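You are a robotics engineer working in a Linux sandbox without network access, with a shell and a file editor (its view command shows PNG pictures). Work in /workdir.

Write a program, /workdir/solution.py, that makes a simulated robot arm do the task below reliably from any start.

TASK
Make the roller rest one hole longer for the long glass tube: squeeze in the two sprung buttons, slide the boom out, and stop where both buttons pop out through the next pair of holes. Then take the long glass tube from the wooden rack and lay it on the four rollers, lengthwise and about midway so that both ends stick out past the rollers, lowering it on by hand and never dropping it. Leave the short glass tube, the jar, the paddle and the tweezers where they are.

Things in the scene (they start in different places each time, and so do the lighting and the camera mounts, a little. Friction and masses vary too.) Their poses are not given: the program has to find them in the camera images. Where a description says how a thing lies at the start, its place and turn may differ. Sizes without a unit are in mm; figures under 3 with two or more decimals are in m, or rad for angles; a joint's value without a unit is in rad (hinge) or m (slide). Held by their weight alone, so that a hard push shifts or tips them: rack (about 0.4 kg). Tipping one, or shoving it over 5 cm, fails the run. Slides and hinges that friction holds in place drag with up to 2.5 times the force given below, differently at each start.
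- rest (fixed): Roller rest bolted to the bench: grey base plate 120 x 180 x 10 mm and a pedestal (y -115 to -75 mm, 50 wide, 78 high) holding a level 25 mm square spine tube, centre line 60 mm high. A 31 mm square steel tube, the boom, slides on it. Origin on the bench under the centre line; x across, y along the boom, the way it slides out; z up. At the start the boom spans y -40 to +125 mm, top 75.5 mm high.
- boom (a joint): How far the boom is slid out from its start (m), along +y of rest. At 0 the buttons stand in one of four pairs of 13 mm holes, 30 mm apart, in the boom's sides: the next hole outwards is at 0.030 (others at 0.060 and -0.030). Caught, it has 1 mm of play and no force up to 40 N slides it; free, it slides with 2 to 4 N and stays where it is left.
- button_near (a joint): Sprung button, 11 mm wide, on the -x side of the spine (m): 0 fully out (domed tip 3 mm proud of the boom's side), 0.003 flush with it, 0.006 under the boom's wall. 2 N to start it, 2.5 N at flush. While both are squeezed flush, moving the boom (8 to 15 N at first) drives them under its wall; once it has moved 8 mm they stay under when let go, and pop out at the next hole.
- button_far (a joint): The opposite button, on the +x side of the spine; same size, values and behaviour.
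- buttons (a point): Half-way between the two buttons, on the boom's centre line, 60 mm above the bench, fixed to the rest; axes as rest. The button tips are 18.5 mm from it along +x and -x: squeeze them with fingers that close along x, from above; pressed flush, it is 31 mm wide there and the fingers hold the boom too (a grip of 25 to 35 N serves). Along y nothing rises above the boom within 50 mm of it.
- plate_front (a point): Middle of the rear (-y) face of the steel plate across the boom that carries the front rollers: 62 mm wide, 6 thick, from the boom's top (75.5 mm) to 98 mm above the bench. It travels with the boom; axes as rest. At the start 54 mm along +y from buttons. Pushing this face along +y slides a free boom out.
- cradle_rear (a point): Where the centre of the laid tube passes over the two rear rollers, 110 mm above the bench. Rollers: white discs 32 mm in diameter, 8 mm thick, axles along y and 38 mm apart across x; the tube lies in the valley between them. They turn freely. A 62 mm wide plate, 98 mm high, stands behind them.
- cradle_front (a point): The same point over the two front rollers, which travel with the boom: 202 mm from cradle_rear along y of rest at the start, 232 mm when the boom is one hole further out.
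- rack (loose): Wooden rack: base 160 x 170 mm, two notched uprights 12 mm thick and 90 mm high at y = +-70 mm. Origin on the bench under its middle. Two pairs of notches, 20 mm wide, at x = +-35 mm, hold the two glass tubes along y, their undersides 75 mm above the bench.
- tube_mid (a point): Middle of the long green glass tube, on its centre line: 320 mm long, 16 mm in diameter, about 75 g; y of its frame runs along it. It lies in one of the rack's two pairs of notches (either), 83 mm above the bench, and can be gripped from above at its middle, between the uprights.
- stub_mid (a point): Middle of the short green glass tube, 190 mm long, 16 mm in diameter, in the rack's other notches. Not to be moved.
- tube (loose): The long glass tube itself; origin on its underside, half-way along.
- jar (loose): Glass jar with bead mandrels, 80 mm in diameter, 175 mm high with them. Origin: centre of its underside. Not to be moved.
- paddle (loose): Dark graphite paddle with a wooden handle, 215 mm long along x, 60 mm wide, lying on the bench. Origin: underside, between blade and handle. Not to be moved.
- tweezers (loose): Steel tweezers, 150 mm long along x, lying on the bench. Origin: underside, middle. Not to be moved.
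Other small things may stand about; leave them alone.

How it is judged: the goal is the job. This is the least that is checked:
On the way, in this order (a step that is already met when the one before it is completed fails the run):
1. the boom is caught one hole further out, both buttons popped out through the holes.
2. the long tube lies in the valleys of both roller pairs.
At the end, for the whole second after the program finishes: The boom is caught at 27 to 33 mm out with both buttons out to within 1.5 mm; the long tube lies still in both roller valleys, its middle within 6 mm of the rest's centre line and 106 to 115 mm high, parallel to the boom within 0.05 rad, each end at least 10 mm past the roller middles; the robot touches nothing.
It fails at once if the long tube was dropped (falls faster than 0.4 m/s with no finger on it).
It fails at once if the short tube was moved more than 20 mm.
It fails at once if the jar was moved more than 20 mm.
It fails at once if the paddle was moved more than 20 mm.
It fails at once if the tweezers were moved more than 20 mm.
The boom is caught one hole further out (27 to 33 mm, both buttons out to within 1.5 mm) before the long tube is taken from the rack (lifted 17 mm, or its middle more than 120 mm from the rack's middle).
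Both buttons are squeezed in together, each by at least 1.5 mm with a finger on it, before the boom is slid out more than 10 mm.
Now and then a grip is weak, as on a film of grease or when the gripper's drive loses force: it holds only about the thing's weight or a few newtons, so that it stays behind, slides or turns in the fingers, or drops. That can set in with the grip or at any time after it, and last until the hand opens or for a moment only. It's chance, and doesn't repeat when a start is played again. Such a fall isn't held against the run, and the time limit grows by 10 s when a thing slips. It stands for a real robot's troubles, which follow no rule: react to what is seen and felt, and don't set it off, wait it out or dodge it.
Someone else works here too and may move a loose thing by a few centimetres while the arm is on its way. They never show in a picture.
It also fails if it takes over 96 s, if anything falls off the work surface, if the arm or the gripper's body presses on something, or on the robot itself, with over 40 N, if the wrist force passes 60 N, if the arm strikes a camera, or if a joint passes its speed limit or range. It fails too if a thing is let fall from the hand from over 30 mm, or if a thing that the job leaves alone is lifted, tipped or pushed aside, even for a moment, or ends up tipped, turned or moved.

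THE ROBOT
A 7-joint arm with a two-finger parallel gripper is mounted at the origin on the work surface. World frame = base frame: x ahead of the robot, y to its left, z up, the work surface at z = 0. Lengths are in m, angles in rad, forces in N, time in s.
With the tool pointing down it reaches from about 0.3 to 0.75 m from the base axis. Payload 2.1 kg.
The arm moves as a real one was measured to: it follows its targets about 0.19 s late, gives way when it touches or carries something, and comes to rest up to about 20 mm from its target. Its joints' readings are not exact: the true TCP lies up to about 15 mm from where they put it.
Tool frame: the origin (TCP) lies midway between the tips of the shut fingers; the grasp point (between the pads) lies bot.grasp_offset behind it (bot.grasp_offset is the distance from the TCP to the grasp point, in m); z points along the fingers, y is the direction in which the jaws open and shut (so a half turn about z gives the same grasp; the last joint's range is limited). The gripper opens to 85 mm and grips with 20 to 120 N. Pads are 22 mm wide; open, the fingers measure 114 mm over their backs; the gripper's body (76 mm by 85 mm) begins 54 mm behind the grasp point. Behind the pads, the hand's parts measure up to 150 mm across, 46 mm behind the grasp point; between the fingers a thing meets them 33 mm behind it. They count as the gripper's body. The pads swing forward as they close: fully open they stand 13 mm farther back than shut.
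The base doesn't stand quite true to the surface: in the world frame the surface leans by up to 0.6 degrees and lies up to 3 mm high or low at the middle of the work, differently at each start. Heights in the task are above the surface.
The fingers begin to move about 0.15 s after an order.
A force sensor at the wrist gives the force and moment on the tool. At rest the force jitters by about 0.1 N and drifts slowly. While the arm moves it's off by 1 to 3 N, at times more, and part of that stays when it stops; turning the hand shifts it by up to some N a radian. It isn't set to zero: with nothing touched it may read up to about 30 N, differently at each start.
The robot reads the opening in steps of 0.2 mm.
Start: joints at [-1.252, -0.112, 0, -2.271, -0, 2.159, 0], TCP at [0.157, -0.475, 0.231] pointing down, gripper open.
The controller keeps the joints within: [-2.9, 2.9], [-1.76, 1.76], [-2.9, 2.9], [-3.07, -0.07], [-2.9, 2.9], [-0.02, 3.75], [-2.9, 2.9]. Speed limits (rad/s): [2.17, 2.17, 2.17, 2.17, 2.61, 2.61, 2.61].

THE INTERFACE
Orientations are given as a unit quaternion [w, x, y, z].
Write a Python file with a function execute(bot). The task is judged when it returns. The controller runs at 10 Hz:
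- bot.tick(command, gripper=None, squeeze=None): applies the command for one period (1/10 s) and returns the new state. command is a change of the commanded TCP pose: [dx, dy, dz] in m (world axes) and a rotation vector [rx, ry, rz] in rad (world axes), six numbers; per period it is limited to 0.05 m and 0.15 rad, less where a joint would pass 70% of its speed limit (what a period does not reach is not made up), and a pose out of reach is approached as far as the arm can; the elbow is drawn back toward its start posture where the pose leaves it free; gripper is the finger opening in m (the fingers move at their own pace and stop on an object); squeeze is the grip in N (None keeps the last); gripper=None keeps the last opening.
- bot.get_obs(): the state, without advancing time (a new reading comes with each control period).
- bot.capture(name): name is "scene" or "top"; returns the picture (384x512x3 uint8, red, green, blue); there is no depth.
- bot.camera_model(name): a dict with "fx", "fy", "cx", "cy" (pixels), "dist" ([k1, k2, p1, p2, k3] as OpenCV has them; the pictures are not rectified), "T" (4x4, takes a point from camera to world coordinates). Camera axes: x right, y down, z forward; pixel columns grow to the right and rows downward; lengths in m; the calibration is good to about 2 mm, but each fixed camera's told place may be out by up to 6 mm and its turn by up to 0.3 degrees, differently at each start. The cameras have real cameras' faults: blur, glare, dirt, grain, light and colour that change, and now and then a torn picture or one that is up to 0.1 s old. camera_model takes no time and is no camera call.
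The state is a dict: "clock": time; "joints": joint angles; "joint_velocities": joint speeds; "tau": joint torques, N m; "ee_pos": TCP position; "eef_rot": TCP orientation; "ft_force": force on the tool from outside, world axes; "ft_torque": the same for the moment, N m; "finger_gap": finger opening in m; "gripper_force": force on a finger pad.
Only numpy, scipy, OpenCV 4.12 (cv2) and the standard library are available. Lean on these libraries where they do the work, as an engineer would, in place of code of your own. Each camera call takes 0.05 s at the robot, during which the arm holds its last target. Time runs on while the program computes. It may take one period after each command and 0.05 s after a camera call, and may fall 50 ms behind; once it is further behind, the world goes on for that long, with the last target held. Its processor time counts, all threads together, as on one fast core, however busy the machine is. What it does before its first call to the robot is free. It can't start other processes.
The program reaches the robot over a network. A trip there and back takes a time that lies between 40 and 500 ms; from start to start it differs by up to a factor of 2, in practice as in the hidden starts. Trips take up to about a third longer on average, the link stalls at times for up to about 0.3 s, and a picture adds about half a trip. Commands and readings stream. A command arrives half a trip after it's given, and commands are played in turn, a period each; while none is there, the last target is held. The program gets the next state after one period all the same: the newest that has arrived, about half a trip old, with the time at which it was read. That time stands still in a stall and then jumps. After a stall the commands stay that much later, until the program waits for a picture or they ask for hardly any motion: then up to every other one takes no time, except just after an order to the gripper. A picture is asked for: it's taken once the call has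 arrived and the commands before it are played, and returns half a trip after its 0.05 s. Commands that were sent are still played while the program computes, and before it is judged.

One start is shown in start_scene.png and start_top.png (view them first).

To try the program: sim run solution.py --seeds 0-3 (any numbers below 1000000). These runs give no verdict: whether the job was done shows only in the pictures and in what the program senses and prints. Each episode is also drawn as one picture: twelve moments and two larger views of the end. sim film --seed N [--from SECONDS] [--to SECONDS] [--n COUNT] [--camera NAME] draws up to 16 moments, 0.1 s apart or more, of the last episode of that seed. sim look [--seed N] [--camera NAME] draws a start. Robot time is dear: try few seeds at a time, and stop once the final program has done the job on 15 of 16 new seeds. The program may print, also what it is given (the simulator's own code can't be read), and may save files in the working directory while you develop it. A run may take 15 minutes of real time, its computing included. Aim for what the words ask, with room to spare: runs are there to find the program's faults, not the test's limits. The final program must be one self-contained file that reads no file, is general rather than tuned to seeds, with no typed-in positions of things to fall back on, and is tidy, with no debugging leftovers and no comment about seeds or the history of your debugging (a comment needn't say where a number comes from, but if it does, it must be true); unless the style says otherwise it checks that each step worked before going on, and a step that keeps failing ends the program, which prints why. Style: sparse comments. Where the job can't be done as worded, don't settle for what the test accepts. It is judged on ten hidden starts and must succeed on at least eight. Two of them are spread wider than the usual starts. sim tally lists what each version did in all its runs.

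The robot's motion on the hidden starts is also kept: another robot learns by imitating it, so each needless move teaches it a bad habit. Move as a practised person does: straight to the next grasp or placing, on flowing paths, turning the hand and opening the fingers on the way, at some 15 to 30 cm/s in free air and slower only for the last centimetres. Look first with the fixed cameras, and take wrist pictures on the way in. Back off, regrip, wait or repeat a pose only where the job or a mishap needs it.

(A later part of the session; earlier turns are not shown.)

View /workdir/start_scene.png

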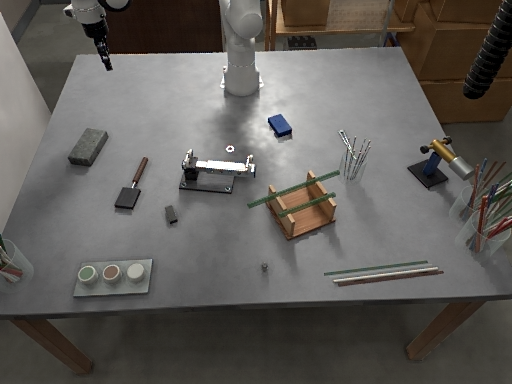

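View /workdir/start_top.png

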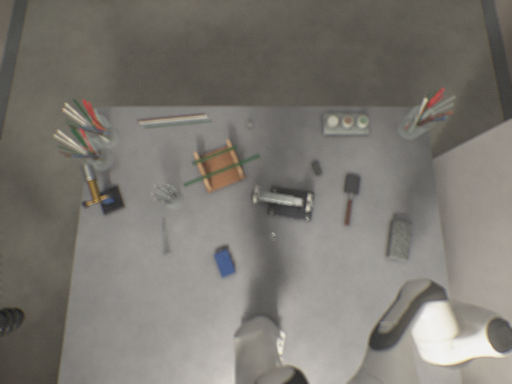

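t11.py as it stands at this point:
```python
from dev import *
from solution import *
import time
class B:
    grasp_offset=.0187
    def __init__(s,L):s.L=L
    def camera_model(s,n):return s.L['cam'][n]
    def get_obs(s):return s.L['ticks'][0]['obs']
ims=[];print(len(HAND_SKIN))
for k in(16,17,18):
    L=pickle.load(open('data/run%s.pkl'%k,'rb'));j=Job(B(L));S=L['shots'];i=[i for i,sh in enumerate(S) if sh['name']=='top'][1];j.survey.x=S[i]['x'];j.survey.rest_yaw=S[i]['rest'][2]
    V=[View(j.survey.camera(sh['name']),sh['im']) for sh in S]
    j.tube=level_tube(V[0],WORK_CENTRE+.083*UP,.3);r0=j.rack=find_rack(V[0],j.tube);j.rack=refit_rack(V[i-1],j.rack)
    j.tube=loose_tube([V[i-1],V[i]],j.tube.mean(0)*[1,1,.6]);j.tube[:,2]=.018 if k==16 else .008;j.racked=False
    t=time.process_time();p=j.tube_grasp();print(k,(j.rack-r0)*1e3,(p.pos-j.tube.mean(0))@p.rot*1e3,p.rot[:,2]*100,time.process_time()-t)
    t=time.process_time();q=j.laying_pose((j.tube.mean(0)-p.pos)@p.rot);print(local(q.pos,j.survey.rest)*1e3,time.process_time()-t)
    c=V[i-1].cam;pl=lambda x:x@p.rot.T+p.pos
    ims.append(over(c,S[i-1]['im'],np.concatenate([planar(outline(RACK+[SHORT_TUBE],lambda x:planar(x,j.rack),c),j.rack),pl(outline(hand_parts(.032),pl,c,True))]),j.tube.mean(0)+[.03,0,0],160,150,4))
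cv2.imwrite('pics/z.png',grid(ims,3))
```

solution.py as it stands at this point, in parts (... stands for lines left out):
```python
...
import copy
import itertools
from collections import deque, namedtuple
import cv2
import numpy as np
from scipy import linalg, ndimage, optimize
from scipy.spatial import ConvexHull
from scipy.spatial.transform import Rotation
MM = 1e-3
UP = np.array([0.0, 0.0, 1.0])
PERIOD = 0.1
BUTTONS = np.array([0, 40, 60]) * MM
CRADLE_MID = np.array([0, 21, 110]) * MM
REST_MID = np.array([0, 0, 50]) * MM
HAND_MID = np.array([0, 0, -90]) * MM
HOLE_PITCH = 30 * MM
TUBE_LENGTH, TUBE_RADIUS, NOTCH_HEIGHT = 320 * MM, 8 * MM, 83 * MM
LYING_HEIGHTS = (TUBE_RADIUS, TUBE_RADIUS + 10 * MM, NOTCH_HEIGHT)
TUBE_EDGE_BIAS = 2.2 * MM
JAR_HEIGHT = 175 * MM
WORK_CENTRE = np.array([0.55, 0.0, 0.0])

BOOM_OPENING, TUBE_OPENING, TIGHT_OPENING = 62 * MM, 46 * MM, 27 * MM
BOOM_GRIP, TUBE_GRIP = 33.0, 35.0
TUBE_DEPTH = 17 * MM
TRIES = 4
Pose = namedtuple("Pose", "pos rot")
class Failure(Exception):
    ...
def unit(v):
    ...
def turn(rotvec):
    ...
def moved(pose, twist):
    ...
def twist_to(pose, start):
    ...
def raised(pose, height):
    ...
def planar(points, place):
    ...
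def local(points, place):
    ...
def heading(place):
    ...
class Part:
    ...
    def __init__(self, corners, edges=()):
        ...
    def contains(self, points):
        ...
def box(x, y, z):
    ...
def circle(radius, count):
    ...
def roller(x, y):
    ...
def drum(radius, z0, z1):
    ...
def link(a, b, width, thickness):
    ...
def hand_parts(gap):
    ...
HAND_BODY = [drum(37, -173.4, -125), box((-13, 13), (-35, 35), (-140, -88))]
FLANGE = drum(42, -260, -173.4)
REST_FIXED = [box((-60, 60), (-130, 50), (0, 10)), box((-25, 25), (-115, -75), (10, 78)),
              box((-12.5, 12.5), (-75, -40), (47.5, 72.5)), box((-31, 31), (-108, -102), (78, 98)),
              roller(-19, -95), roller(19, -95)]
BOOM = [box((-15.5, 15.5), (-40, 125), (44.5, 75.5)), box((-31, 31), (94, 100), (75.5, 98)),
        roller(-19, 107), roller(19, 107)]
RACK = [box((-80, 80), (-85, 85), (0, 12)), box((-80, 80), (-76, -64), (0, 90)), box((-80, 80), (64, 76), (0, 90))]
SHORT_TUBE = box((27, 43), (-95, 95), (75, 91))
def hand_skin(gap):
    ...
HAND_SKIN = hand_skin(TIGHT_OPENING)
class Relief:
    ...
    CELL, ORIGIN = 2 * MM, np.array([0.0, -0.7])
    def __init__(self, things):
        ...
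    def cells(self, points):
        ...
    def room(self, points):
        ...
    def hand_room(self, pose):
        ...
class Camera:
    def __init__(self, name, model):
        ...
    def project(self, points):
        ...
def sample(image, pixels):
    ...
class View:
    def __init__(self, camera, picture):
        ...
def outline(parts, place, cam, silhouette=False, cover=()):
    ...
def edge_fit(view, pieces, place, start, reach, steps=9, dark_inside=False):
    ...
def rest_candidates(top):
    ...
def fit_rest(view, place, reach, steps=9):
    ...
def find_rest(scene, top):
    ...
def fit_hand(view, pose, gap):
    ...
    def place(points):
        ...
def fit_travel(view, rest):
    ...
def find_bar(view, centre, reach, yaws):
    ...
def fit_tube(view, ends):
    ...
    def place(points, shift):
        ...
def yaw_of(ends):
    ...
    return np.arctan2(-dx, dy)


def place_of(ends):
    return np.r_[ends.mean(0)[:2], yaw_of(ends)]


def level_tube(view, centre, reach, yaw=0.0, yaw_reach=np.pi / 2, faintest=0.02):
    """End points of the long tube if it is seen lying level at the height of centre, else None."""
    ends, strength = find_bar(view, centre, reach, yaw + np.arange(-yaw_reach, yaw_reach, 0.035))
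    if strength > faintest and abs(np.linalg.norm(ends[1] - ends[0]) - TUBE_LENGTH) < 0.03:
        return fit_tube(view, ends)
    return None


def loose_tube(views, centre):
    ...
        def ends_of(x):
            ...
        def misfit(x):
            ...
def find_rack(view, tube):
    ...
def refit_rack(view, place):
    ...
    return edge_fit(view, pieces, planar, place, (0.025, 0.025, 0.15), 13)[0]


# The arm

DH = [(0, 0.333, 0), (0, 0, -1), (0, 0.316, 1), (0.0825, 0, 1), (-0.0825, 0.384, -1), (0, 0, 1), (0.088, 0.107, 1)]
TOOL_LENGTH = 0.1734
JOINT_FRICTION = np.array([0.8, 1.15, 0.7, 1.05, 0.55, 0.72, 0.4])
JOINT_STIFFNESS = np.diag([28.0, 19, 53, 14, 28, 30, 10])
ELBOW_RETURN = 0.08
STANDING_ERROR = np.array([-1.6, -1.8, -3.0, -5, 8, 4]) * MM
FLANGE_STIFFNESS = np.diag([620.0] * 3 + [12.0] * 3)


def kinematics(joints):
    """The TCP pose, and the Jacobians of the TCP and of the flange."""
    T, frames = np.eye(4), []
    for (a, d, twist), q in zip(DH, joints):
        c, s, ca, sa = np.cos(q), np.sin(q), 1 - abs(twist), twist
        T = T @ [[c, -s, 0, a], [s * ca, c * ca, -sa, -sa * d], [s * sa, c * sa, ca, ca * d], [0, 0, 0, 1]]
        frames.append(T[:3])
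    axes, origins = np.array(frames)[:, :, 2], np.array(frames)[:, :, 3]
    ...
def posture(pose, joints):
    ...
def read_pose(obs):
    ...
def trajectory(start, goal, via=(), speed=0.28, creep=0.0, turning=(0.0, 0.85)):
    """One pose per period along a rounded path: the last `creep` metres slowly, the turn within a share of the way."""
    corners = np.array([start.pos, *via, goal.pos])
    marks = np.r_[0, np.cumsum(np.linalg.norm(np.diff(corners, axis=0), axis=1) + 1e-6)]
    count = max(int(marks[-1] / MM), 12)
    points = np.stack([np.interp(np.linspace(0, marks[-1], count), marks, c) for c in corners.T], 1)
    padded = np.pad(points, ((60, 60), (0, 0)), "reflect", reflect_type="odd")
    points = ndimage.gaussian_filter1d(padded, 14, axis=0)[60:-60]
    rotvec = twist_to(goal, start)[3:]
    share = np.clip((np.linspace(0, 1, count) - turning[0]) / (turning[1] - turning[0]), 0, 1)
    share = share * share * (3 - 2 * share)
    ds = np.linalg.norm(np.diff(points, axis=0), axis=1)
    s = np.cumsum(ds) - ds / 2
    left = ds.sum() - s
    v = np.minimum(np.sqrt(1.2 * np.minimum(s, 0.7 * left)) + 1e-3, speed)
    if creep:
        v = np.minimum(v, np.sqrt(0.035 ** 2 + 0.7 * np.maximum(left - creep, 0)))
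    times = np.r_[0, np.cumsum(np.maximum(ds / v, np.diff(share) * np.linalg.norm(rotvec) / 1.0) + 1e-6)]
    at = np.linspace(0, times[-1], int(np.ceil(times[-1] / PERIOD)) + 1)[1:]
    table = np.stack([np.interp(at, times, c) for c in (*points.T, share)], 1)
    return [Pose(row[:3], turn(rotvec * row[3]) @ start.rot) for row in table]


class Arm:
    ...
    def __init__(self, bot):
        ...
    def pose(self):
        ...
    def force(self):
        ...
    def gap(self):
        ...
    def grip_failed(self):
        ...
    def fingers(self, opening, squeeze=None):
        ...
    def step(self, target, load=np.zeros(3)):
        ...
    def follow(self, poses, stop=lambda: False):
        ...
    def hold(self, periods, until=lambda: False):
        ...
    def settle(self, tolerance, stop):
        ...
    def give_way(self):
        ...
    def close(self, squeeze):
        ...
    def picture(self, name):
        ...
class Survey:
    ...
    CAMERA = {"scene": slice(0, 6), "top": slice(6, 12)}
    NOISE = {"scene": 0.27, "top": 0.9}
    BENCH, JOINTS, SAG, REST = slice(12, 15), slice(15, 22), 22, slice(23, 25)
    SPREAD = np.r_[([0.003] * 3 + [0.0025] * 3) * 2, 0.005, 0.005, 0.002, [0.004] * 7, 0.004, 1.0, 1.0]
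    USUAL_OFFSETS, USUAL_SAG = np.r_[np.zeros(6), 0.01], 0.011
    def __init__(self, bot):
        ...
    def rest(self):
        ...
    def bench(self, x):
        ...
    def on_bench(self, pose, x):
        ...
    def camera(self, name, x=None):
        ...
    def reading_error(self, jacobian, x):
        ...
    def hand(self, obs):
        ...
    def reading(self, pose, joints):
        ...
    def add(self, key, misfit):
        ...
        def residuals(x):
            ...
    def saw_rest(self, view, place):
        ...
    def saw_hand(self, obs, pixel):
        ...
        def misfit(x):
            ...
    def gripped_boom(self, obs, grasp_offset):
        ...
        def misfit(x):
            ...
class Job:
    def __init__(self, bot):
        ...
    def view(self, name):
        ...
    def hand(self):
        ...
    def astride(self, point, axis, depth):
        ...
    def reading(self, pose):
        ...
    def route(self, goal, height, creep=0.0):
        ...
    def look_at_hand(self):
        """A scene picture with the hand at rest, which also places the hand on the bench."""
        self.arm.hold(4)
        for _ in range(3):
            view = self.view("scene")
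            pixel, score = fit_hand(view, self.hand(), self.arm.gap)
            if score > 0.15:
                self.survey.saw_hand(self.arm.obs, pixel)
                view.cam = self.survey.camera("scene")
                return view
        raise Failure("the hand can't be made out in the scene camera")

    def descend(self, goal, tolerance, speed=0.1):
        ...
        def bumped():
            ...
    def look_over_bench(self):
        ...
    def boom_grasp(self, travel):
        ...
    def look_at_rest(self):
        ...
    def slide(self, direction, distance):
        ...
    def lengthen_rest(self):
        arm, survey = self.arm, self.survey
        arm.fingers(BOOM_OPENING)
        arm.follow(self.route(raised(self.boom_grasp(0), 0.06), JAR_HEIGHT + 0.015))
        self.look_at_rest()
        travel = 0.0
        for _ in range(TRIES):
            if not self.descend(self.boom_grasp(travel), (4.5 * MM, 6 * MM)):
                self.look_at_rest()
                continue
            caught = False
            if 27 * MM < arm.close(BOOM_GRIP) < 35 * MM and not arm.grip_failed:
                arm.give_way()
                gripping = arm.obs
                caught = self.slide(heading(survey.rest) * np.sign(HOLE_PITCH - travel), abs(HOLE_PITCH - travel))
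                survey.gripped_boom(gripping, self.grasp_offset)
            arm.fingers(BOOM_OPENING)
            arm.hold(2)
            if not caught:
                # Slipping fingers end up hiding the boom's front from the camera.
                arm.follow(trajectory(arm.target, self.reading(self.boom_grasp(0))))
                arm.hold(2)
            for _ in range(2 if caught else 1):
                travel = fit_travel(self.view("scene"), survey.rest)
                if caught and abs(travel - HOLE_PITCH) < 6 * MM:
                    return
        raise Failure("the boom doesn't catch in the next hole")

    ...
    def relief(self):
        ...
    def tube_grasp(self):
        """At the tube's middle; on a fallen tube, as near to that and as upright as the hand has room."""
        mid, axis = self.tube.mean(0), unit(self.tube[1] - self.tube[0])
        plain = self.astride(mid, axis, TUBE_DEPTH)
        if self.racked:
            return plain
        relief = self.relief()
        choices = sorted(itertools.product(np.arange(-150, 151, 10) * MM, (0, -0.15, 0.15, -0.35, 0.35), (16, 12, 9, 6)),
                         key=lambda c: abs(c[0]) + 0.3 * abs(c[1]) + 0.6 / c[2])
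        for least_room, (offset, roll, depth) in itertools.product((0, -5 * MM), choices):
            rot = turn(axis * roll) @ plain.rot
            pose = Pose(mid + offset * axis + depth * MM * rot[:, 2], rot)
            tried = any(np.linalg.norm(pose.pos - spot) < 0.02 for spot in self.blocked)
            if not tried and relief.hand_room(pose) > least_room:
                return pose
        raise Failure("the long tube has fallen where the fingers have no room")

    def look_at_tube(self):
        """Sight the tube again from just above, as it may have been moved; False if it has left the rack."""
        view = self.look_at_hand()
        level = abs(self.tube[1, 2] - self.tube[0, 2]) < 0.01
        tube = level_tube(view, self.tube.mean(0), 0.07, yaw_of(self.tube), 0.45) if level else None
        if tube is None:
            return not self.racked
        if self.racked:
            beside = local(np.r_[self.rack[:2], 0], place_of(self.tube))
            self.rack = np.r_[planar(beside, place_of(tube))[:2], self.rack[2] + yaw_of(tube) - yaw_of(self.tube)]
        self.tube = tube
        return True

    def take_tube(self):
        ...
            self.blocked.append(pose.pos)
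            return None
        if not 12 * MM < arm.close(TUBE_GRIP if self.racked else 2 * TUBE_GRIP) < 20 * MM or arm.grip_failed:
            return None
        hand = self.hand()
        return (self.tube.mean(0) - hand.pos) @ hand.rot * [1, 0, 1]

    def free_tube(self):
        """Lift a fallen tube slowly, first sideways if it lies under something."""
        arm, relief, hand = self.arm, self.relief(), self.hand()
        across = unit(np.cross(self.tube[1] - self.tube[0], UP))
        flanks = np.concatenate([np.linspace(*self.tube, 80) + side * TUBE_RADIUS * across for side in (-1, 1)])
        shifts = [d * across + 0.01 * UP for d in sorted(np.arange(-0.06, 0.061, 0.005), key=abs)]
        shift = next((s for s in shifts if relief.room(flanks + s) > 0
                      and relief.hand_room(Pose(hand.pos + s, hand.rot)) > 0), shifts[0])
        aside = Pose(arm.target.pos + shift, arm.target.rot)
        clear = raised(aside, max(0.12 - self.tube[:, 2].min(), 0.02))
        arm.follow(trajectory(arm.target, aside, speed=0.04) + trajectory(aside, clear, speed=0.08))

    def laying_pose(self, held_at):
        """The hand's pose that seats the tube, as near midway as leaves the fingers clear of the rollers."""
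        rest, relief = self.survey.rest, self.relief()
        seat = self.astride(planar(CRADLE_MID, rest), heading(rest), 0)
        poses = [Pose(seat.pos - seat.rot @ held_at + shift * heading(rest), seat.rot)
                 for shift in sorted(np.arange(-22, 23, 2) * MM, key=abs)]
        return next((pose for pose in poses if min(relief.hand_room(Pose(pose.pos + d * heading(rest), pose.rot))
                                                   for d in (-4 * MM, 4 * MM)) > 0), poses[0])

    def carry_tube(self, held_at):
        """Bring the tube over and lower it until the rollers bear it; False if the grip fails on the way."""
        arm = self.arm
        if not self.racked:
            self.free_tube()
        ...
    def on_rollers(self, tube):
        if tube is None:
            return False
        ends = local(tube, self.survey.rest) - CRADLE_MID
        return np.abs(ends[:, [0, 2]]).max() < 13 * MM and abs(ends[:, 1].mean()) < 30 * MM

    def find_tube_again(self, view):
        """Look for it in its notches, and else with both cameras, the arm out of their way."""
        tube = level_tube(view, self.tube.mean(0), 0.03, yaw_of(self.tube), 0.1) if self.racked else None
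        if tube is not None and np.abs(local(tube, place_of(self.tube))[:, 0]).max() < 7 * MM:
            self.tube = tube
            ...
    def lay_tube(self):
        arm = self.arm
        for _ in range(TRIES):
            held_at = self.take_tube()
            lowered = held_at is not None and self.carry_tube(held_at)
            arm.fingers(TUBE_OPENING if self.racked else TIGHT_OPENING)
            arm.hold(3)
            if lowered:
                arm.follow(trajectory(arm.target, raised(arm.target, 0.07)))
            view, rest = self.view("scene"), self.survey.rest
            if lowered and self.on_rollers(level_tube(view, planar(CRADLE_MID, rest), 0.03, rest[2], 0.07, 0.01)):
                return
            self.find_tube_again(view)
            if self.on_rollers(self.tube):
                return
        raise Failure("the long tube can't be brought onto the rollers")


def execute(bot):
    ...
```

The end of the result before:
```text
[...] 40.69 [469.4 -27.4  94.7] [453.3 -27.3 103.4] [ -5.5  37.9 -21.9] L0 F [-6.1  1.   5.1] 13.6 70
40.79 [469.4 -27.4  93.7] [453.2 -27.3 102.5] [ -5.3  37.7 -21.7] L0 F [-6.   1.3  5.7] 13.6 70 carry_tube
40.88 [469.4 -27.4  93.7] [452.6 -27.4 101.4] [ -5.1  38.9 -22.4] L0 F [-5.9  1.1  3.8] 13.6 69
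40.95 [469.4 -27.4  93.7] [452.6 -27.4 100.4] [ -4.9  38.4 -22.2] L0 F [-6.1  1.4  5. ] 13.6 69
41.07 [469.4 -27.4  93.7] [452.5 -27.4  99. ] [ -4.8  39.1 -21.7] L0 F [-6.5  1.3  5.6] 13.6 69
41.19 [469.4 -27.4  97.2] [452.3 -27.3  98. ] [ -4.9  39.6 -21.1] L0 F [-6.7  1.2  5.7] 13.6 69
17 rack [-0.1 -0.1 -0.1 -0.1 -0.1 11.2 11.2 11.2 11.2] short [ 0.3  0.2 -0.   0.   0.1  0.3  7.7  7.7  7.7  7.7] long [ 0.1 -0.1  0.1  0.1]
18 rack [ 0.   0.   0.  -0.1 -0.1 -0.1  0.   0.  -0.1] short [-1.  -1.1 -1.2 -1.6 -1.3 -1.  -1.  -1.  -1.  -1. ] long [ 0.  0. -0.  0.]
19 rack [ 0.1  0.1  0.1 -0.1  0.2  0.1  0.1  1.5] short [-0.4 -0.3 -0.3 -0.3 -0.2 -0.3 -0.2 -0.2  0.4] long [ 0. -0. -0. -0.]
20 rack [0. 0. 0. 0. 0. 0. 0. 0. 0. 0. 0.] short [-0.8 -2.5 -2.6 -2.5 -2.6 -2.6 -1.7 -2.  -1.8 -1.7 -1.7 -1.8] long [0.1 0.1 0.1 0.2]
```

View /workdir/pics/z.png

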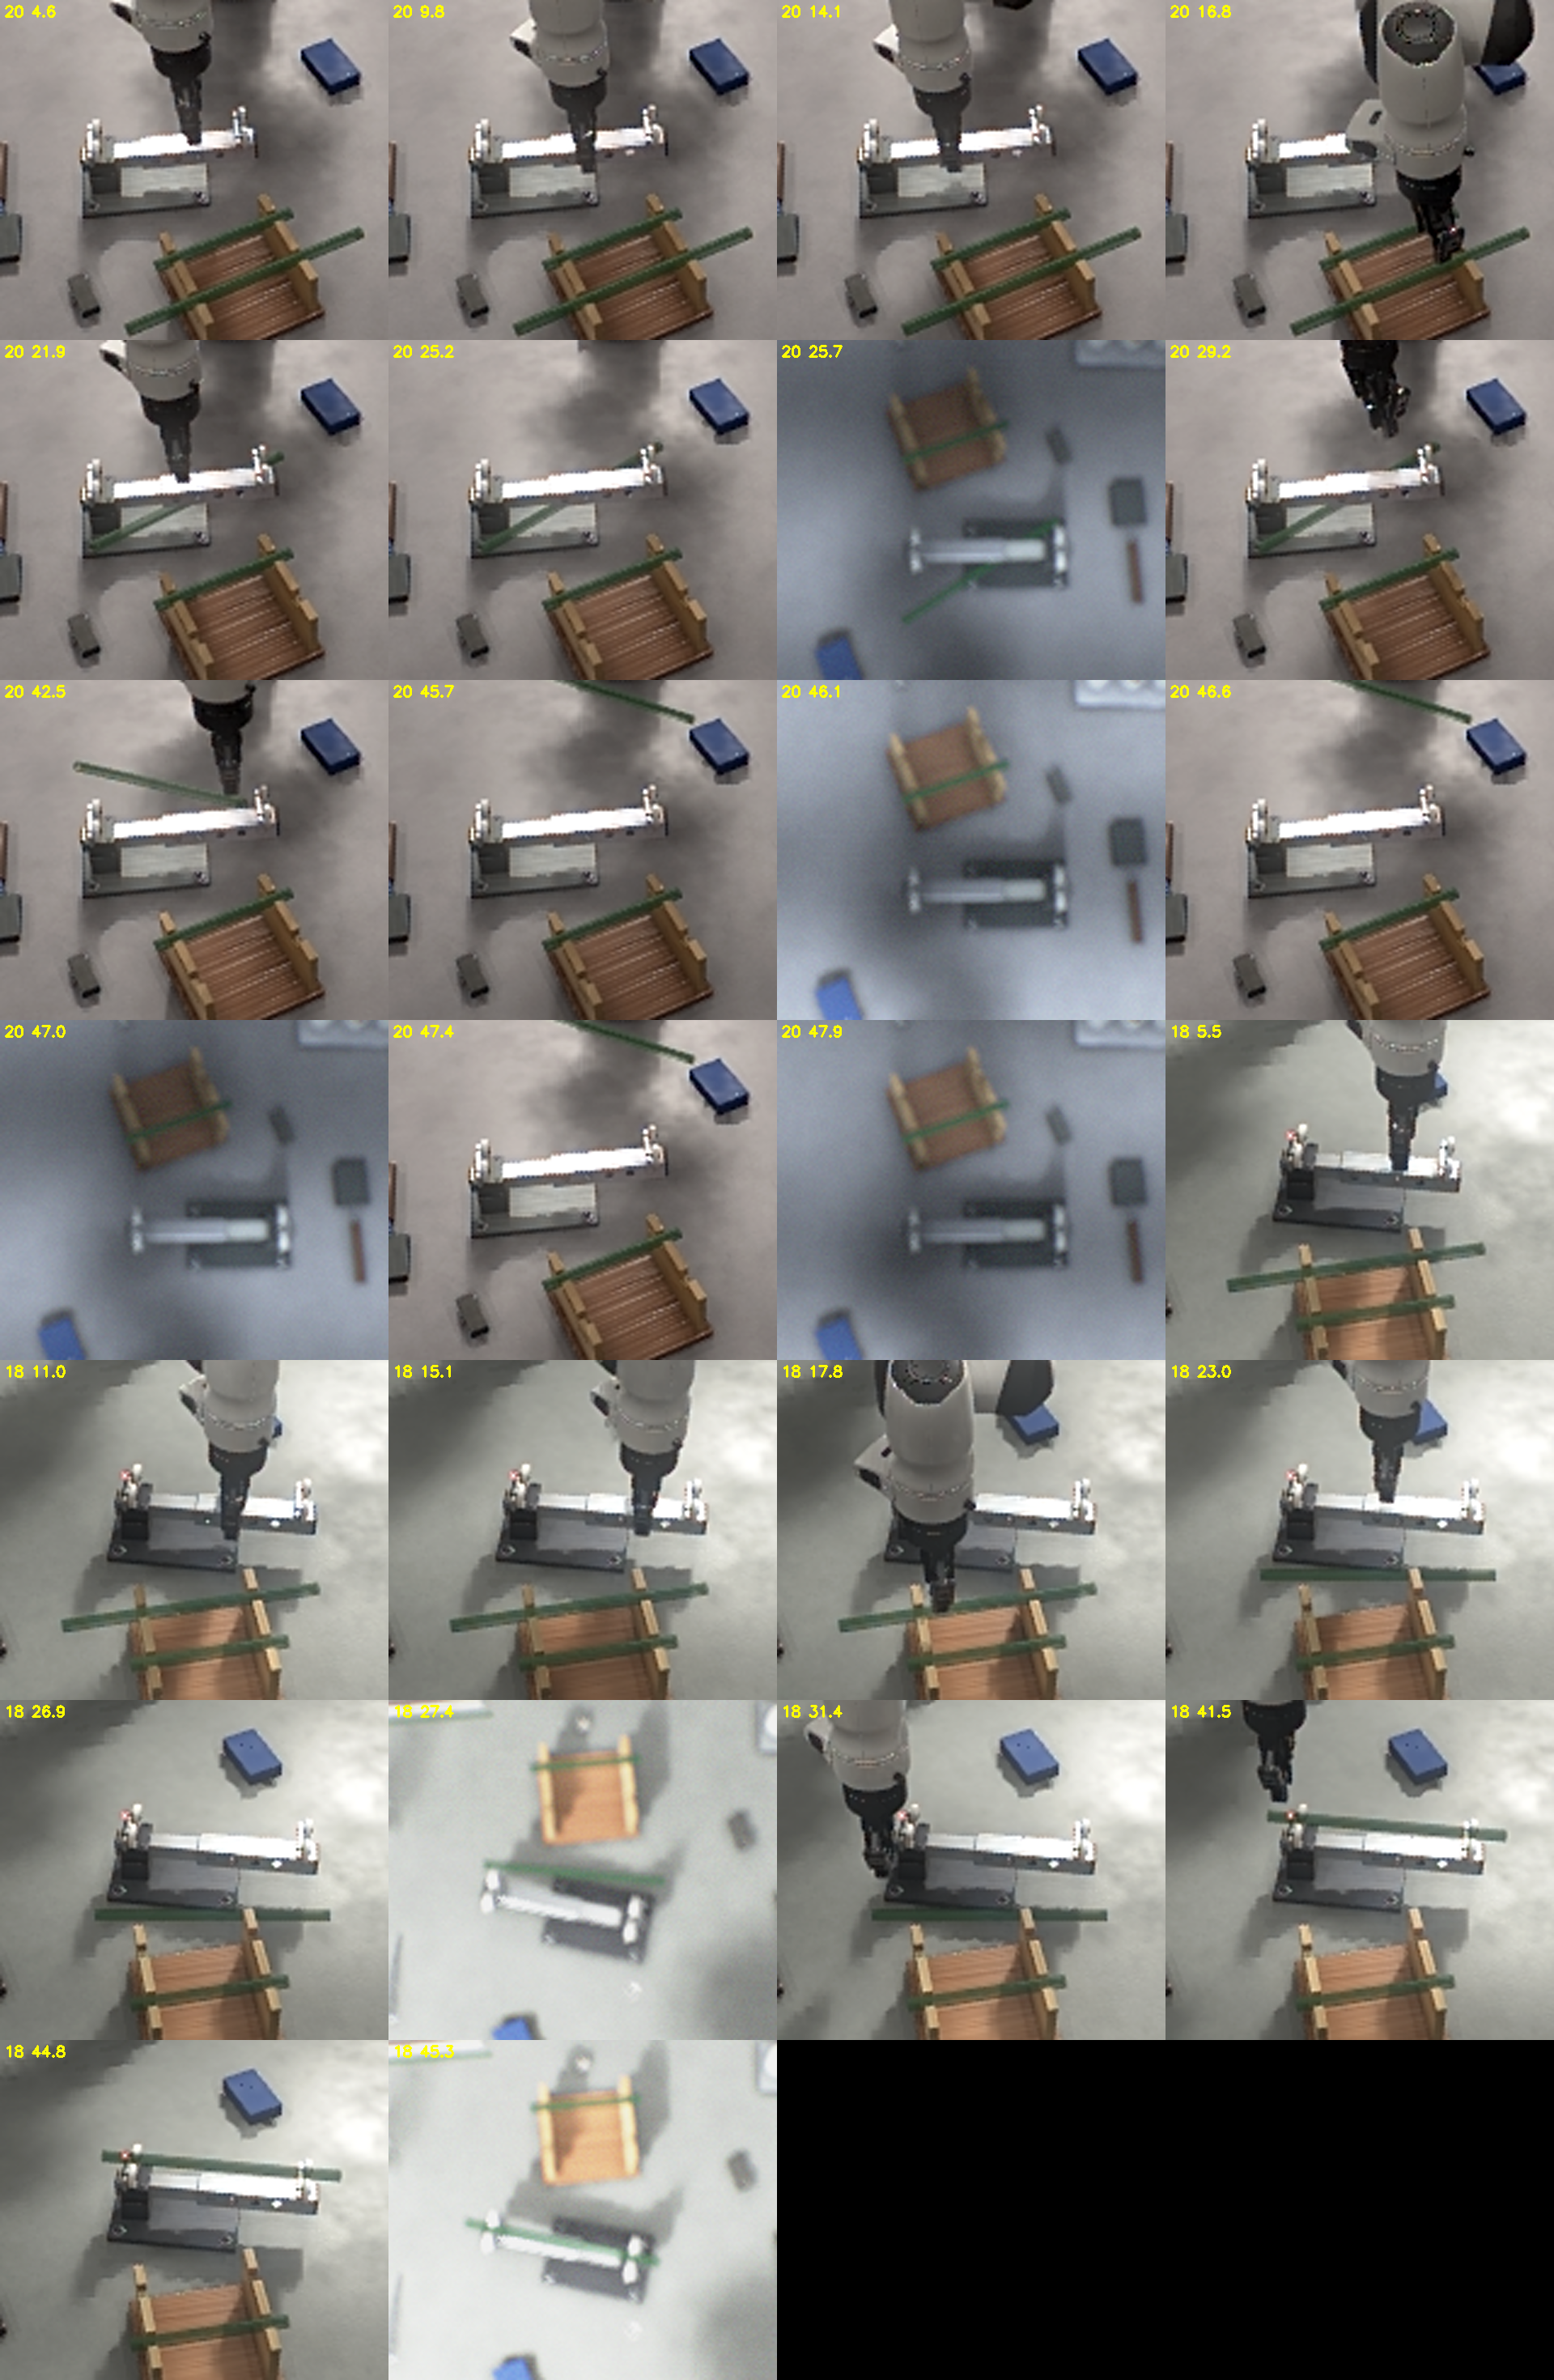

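```bash
cd /workdir; python3 - <<'E'
s=open('p1.py').read()
s=s.replace("yaw_reach=np.pi / 2, faintest=0.02):","yaw_reach=np.pi / 2):").replace("strength > faintest","strength > 0.02")
s=s.replace("TUBE_EDGE_BIAS = 2.2 * MM","TUBE_EDGE_BIAS = 2.2 * MM  # the tube's outline reads this much too near the camera")
open('p1.py','w').write(s)
s=open('p2.py').read()
s=s.replace("""JOINT_FRICTION = np""","""# Friction and stiffness are fitted to logged slow moves; the standing error is what they leave after a descent.
JOINT_FRICTION = np""").replace("ELBOW_RETURN = 0.08\nSTANDING_ERROR = np.array([-1.6, -1.8, -3.0, -5, 8, 4]) * MM\nFLANGE_STIFFNESS = np.diag([620.0] * 3 + [12.0] * 3)\n","FLANGE_STIFFNESS = np.diag([620.0] * 3 + [12.0] * 3)\nSTANDING_ERROR = np.array([-1.6, -1.8, -3.0, -5, 8, 4]) * 1e-3\nELBOW_RETURN = 0.08\nTURN_RATE = 1.0\n").replace("np.linalg.norm(rotvec) / 1.0)","np.linalg.norm(rotvec) / TURN_RATE)")
open('p2.py','w').write(s)
s=open('p3.py').read()
s=s.replace("""                caught = self.slide(heading(survey.rest) * np.sign(HOLE_PITCH - travel), abs(HOLE_PITCH - travel))
""","""                direction = heading(survey.rest) * (1 if travel < HOLE_PITCH else -1)
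                caught = self.slide(direction, abs(HOLE_PITCH - travel))
""")
s=s.replace("""        choices = sorted(itertools.product(np.arange(-150, 151, 10) * MM, (0, -0.15, 0.15, -0.35, 0.35), (16, 12, 9, 6)),
                         key=lambda c: abs(c[0]) + 0.3 * abs(c[1]) + 0.6 / c[2])
""","""        choices = itertools.product(np.arange(-150, 151, 10) * MM, (0, -0.15, 0.15, -0.35, 0.35), (16, 12, 9, 6))
        choices = sorted(choices, key=lambda c: abs(c[0]) + 0.3 * abs(c[1]) + 0.6 / c[2])
""")
a=s.index("    def free_tube");b=s.index("    def laying_pose")
s=s[:a]+'''    def free_tube(self):
        """Lift a fallen tube slowly, first drawing it sideways or lengthwise if it lies under something."""
        arm, relief, hand = self.arm, self.relief(), self.hand()
        along = unit((self.tube[1] - self.tube[0]) * [1, 1, 0])
        across = np.cross(along, UP)
        flanks = np.concatenate([np.linspace(*self.tube, 80) + side * 0.6 * TUBE_RADIUS * across for side in (-1, 1)])
        shifts = np.vstack([np.outer(np.arange(-12, 13) * 0.005, across), np.outer(np.arange(-25, 26) * 0.01, along)])
        for shift in sorted(shifts + 0.01 * UP, key=np.linalg.norm):
            way = np.linspace(0.01 * UP, shift, 8)
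            if relief.room(flanks + shift) > 0 and all(relief.hand_room(Pose(hand.pos + s, hand.rot)) > 0 for s in way):
                break
        else:
            arm.fingers(TIGHT_OPENING)
            arm.hold(3)
            raise Failure("the long tube is trapped where it fell")
        aside = Pose(arm.target.pos + shift, arm.target.rot)
        clear = raised(aside, max(0.12 - self.tube[:, 2].min(), 0.02))
        arm.follow(trajectory(arm.target, aside, [arm.target.pos + 0.01 * UP], speed=0.06)
                   + trajectory(aside, clear, speed=0.08))

'''+s[b:]
s=s.replace('''        if tube is None:
            return False
        ends = local(tube, self.survey.rest) - CRADLE_MID
        return np.abs(ends[:, [0, 2]]).max() < 13 * MM and abs(ends[:, 1].mean()) < 30 * MM
''','''        ends = local(tube, self.survey.rest) - CRADLE_MID
        return np.abs(ends[:, [0, 2]]).max() < 13 * MM and abs(ends[:, 1].mean()) < 30 * MM

    def seen_on_rollers(self, view):
        rest = self.survey.rest
        ends, strength = find_bar(view, planar(CRADLE_MID, rest), 0.03, rest[2] + np.linspace(-0.06, 0.06, 7))
        return strength > 0.01 and self.on_rollers(ends)
''').replace('''            view, rest = self.view("scene"), self.survey.rest
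            if lowered and self.on_rollers(level_tube(view, planar(CRADLE_MID, rest), 0.03, rest[2], 0.07, 0.01)):
''','''            view = self.view("scene")
            if lowered and self.seen_on_rollers(view):
''')
open('p3.py','w').write(s)
E
cat p1.py p2.py p3.py > solution.py; awk 'length>120{print FILENAME": "FNR}' solution.py
cat > t13.py <<'E'
exec(open('t11.py').read().split('ims=[]')[0])
for k in list(range(9,20)):
    L=pickle.load(open('data/run%s.pkl'%k,'rb'));j=Job(B(L));j.survey.x=L['x'];j.survey.rest_yaw=L['rest'][2]
    print(k,[int(j.seen_on_rollers(View(j.survey.camera('scene'),sh['im']))) for sh in L['shots'] if sh['name']=='scene'])
E
python3 t13.py; sed -n '1,/^# The arm/p' solution.py | sed -n 1,50p; sim run solution.py --seeds 100-107; sim tally | tail -2
```

```text
9 [0, 0, 0, 0, 0, 1]
10 [0, 0, 0, 0, 0, 1]
11 [0, 0, 0, 0, 0, 1]
12 [0, 0, 0, 0, 0, 1]
13 [0, 0, 0, 0, 0, 1]
14 [0, 0, 0, 0, 0, 1]
15 [0, 0, 0, 0, 0, 1]
16 [0, 0, 0, 0, 0, 0, 0, 0, 1]
17 [0, 0, 0, 0, 0, 0, 0, 0, 0, 1]
18 [0, 0, 0, 0, 0, 0, 0, 0, 1, 1]
19 [0, 0, 0, 0, 0, 0, 0, 0, 1]
"""Lengthen the roller rest by one hole, then lay the long glass tube on its rollers.

Things are located in the bench frame (z = 0 on the surface). Looks at the hand and the grip on
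the boom tie that frame to the arm's own readings.
"""
import copy
import itertools
from collections import deque, namedtuple

import cv2
import numpy as np
from scipy import linalg, ndimage, optimize
from scipy.spatial import ConvexHull
from scipy.spatial.transform import Rotation

MM = 1e-3
UP = np.array([0.0, 0.0, 1.0])
PERIOD = 0.1

BUTTONS = np.array([0, 40, 60]) * MM
CRADLE_MID = np.array([0, 21, 110]) * MM
REST_MID = np.array([0, 0, 50]) * MM
HAND_MID = np.array([0, 0, -90]) * MM
HOLE_PITCH = 30 * MM
TUBE_LENGTH, TUBE_RADIUS, NOTCH_HEIGHT = 320 * MM, 8 * MM, 83 * MM
LYING_HEIGHTS = (TUBE_RADIUS, TUBE_RADIUS + 10 * MM, NOTCH_HEIGHT)
TUBE_EDGE_BIAS = 2.2 * MM  # the tube's outline reads this much too near the camera
JAR_HEIGHT = 175 * MM
WORK_CENTRE = np.array([0.55, 0.0, 0.0])

BOOM_OPENING, TUBE_OPENING, TIGHT_OPENING = 62 * MM, 46 * MM, 27 * MM
BOOM_GRIP, TUBE_GRIP = 33.0, 35.0
TUBE_DEPTH = 17 * MM
TRIES = 4

Pose = namedtuple("Pose", "pos rot")


class Failure(Exception):
    pass


# Geometry

def unit(v):
    return v / np.maximum(np.linalg.norm(v, axis=-1, keepdims=True), 1e-12)


def turn(rotvec):
    return cv2.Rodrigues(np.asarray(rotvec, float))[0]
seed 100: ran (19.94 s, 0.26 s of it while the program computed)
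  peaks (forces smoothed over 0.04 s; joint_speed as a share of its limit): {'wrist_N': 20.92, 'joint_speed': 0.51}
  printed:
    The boom is one hole further out and the long tube lies on the rollers.
seed 101: ran (20.61 s, 0.29 s of it while the program computed)
  peaks (forces smoothed over 0.04 s; joint_speed as a share of its limit): {'wrist_N': 19.03, 'joint_speed': 0.47}
  printed:
    The boom is one hole further out and the long tube lies on the rollers.
seed 102: ran (19.67 s, 0.28 s of it while the program computed)
  peaks (forces smoothed over 0.04 s; joint_speed as a share of its limit): {'wrist_N': 20.9, 'joint_speed': 0.33}
  printed:
    The boom is one hole further out and the long tube lies on the rollers.
seed 103: ran (22.84 s, 0.23 s of it while the program computed)
  peaks (forces smoothed over 0.04 s; joint_speed as a share of its limit): {'wrist_N': 22.29, 'joint_speed': 0.4}
  printed:
    The boom is one hole further out and the long tube lies on the rollers.
seed 104: ran (20.1 s, 0.28 s of it while the program computed)
  peaks (forces smoothed over 0.04 s; joint_speed as a share of its limit): {'wrist_N': 22.24, 'joint_speed': 0.48}
  printed:
    The boom is one hole further out and the long tube lies on the rollers.
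seed 105: ran (21.6 s, 0.32 s of it while the program computed)
  peaks (forces smoothed over 0.04 s; joint_speed as a share of its limit): {'wrist_N': 23.46, 'joint_speed': 0.34}
  printed:
    The boom is one hole further out and the long tube lies on the rollers.
seed 106: ran (20.61 s, 0.23 s of it while the program computed)
  peaks (forces smoothed over 0.04 s; joint_speed as a share of its limit): {'wrist_N': 18.29, 'joint_speed': 0.46}
  printed:
    The boom is one hole further out and the long tube lies on the rollers.
seed 107: ran (21.4 s, 0.27 s of it while the program computed)
  peaks (forces smoothed over 0.04 s; joint_speed as a share of its limit): {'wrist_N': 21.27, 'joint_speed': 0.35}
  printed:
    The boom is one hole further out and the long tube lies on the rollers.
seed 100 drawn, picture: /workdir/pics/film_57_100.png
seed 101 drawn, picture: /workdir/pics/film_57_101.png
seed 102 drawn, picture: /workdir/pics/film_57_102.png
seed 103 drawn, picture: /workdir/pics/film_57_103.png
seed 104 drawn, picture: /workdir/pics/film_57_104.png
seed 105 drawn, picture: /workdir/pics/film_57_105.png
seed 106 drawn, picture: /workdir/pics/film_57_106.png
seed 107 drawn, picture: /workdir/pics/film_57_107.png
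8 run
version 11, dbg.py: 4 runs, on seeds 17-20; peak wrist force 30 N, highest fall 158 mm, largest shift of a thing to be left alone 19 mm
version 12, solution.py as it stands: 8 runs, on seeds 100-107; peak wrist force 24 N, highest fall 0 mm, largest shift of a thing to be left alone 1 mm
```

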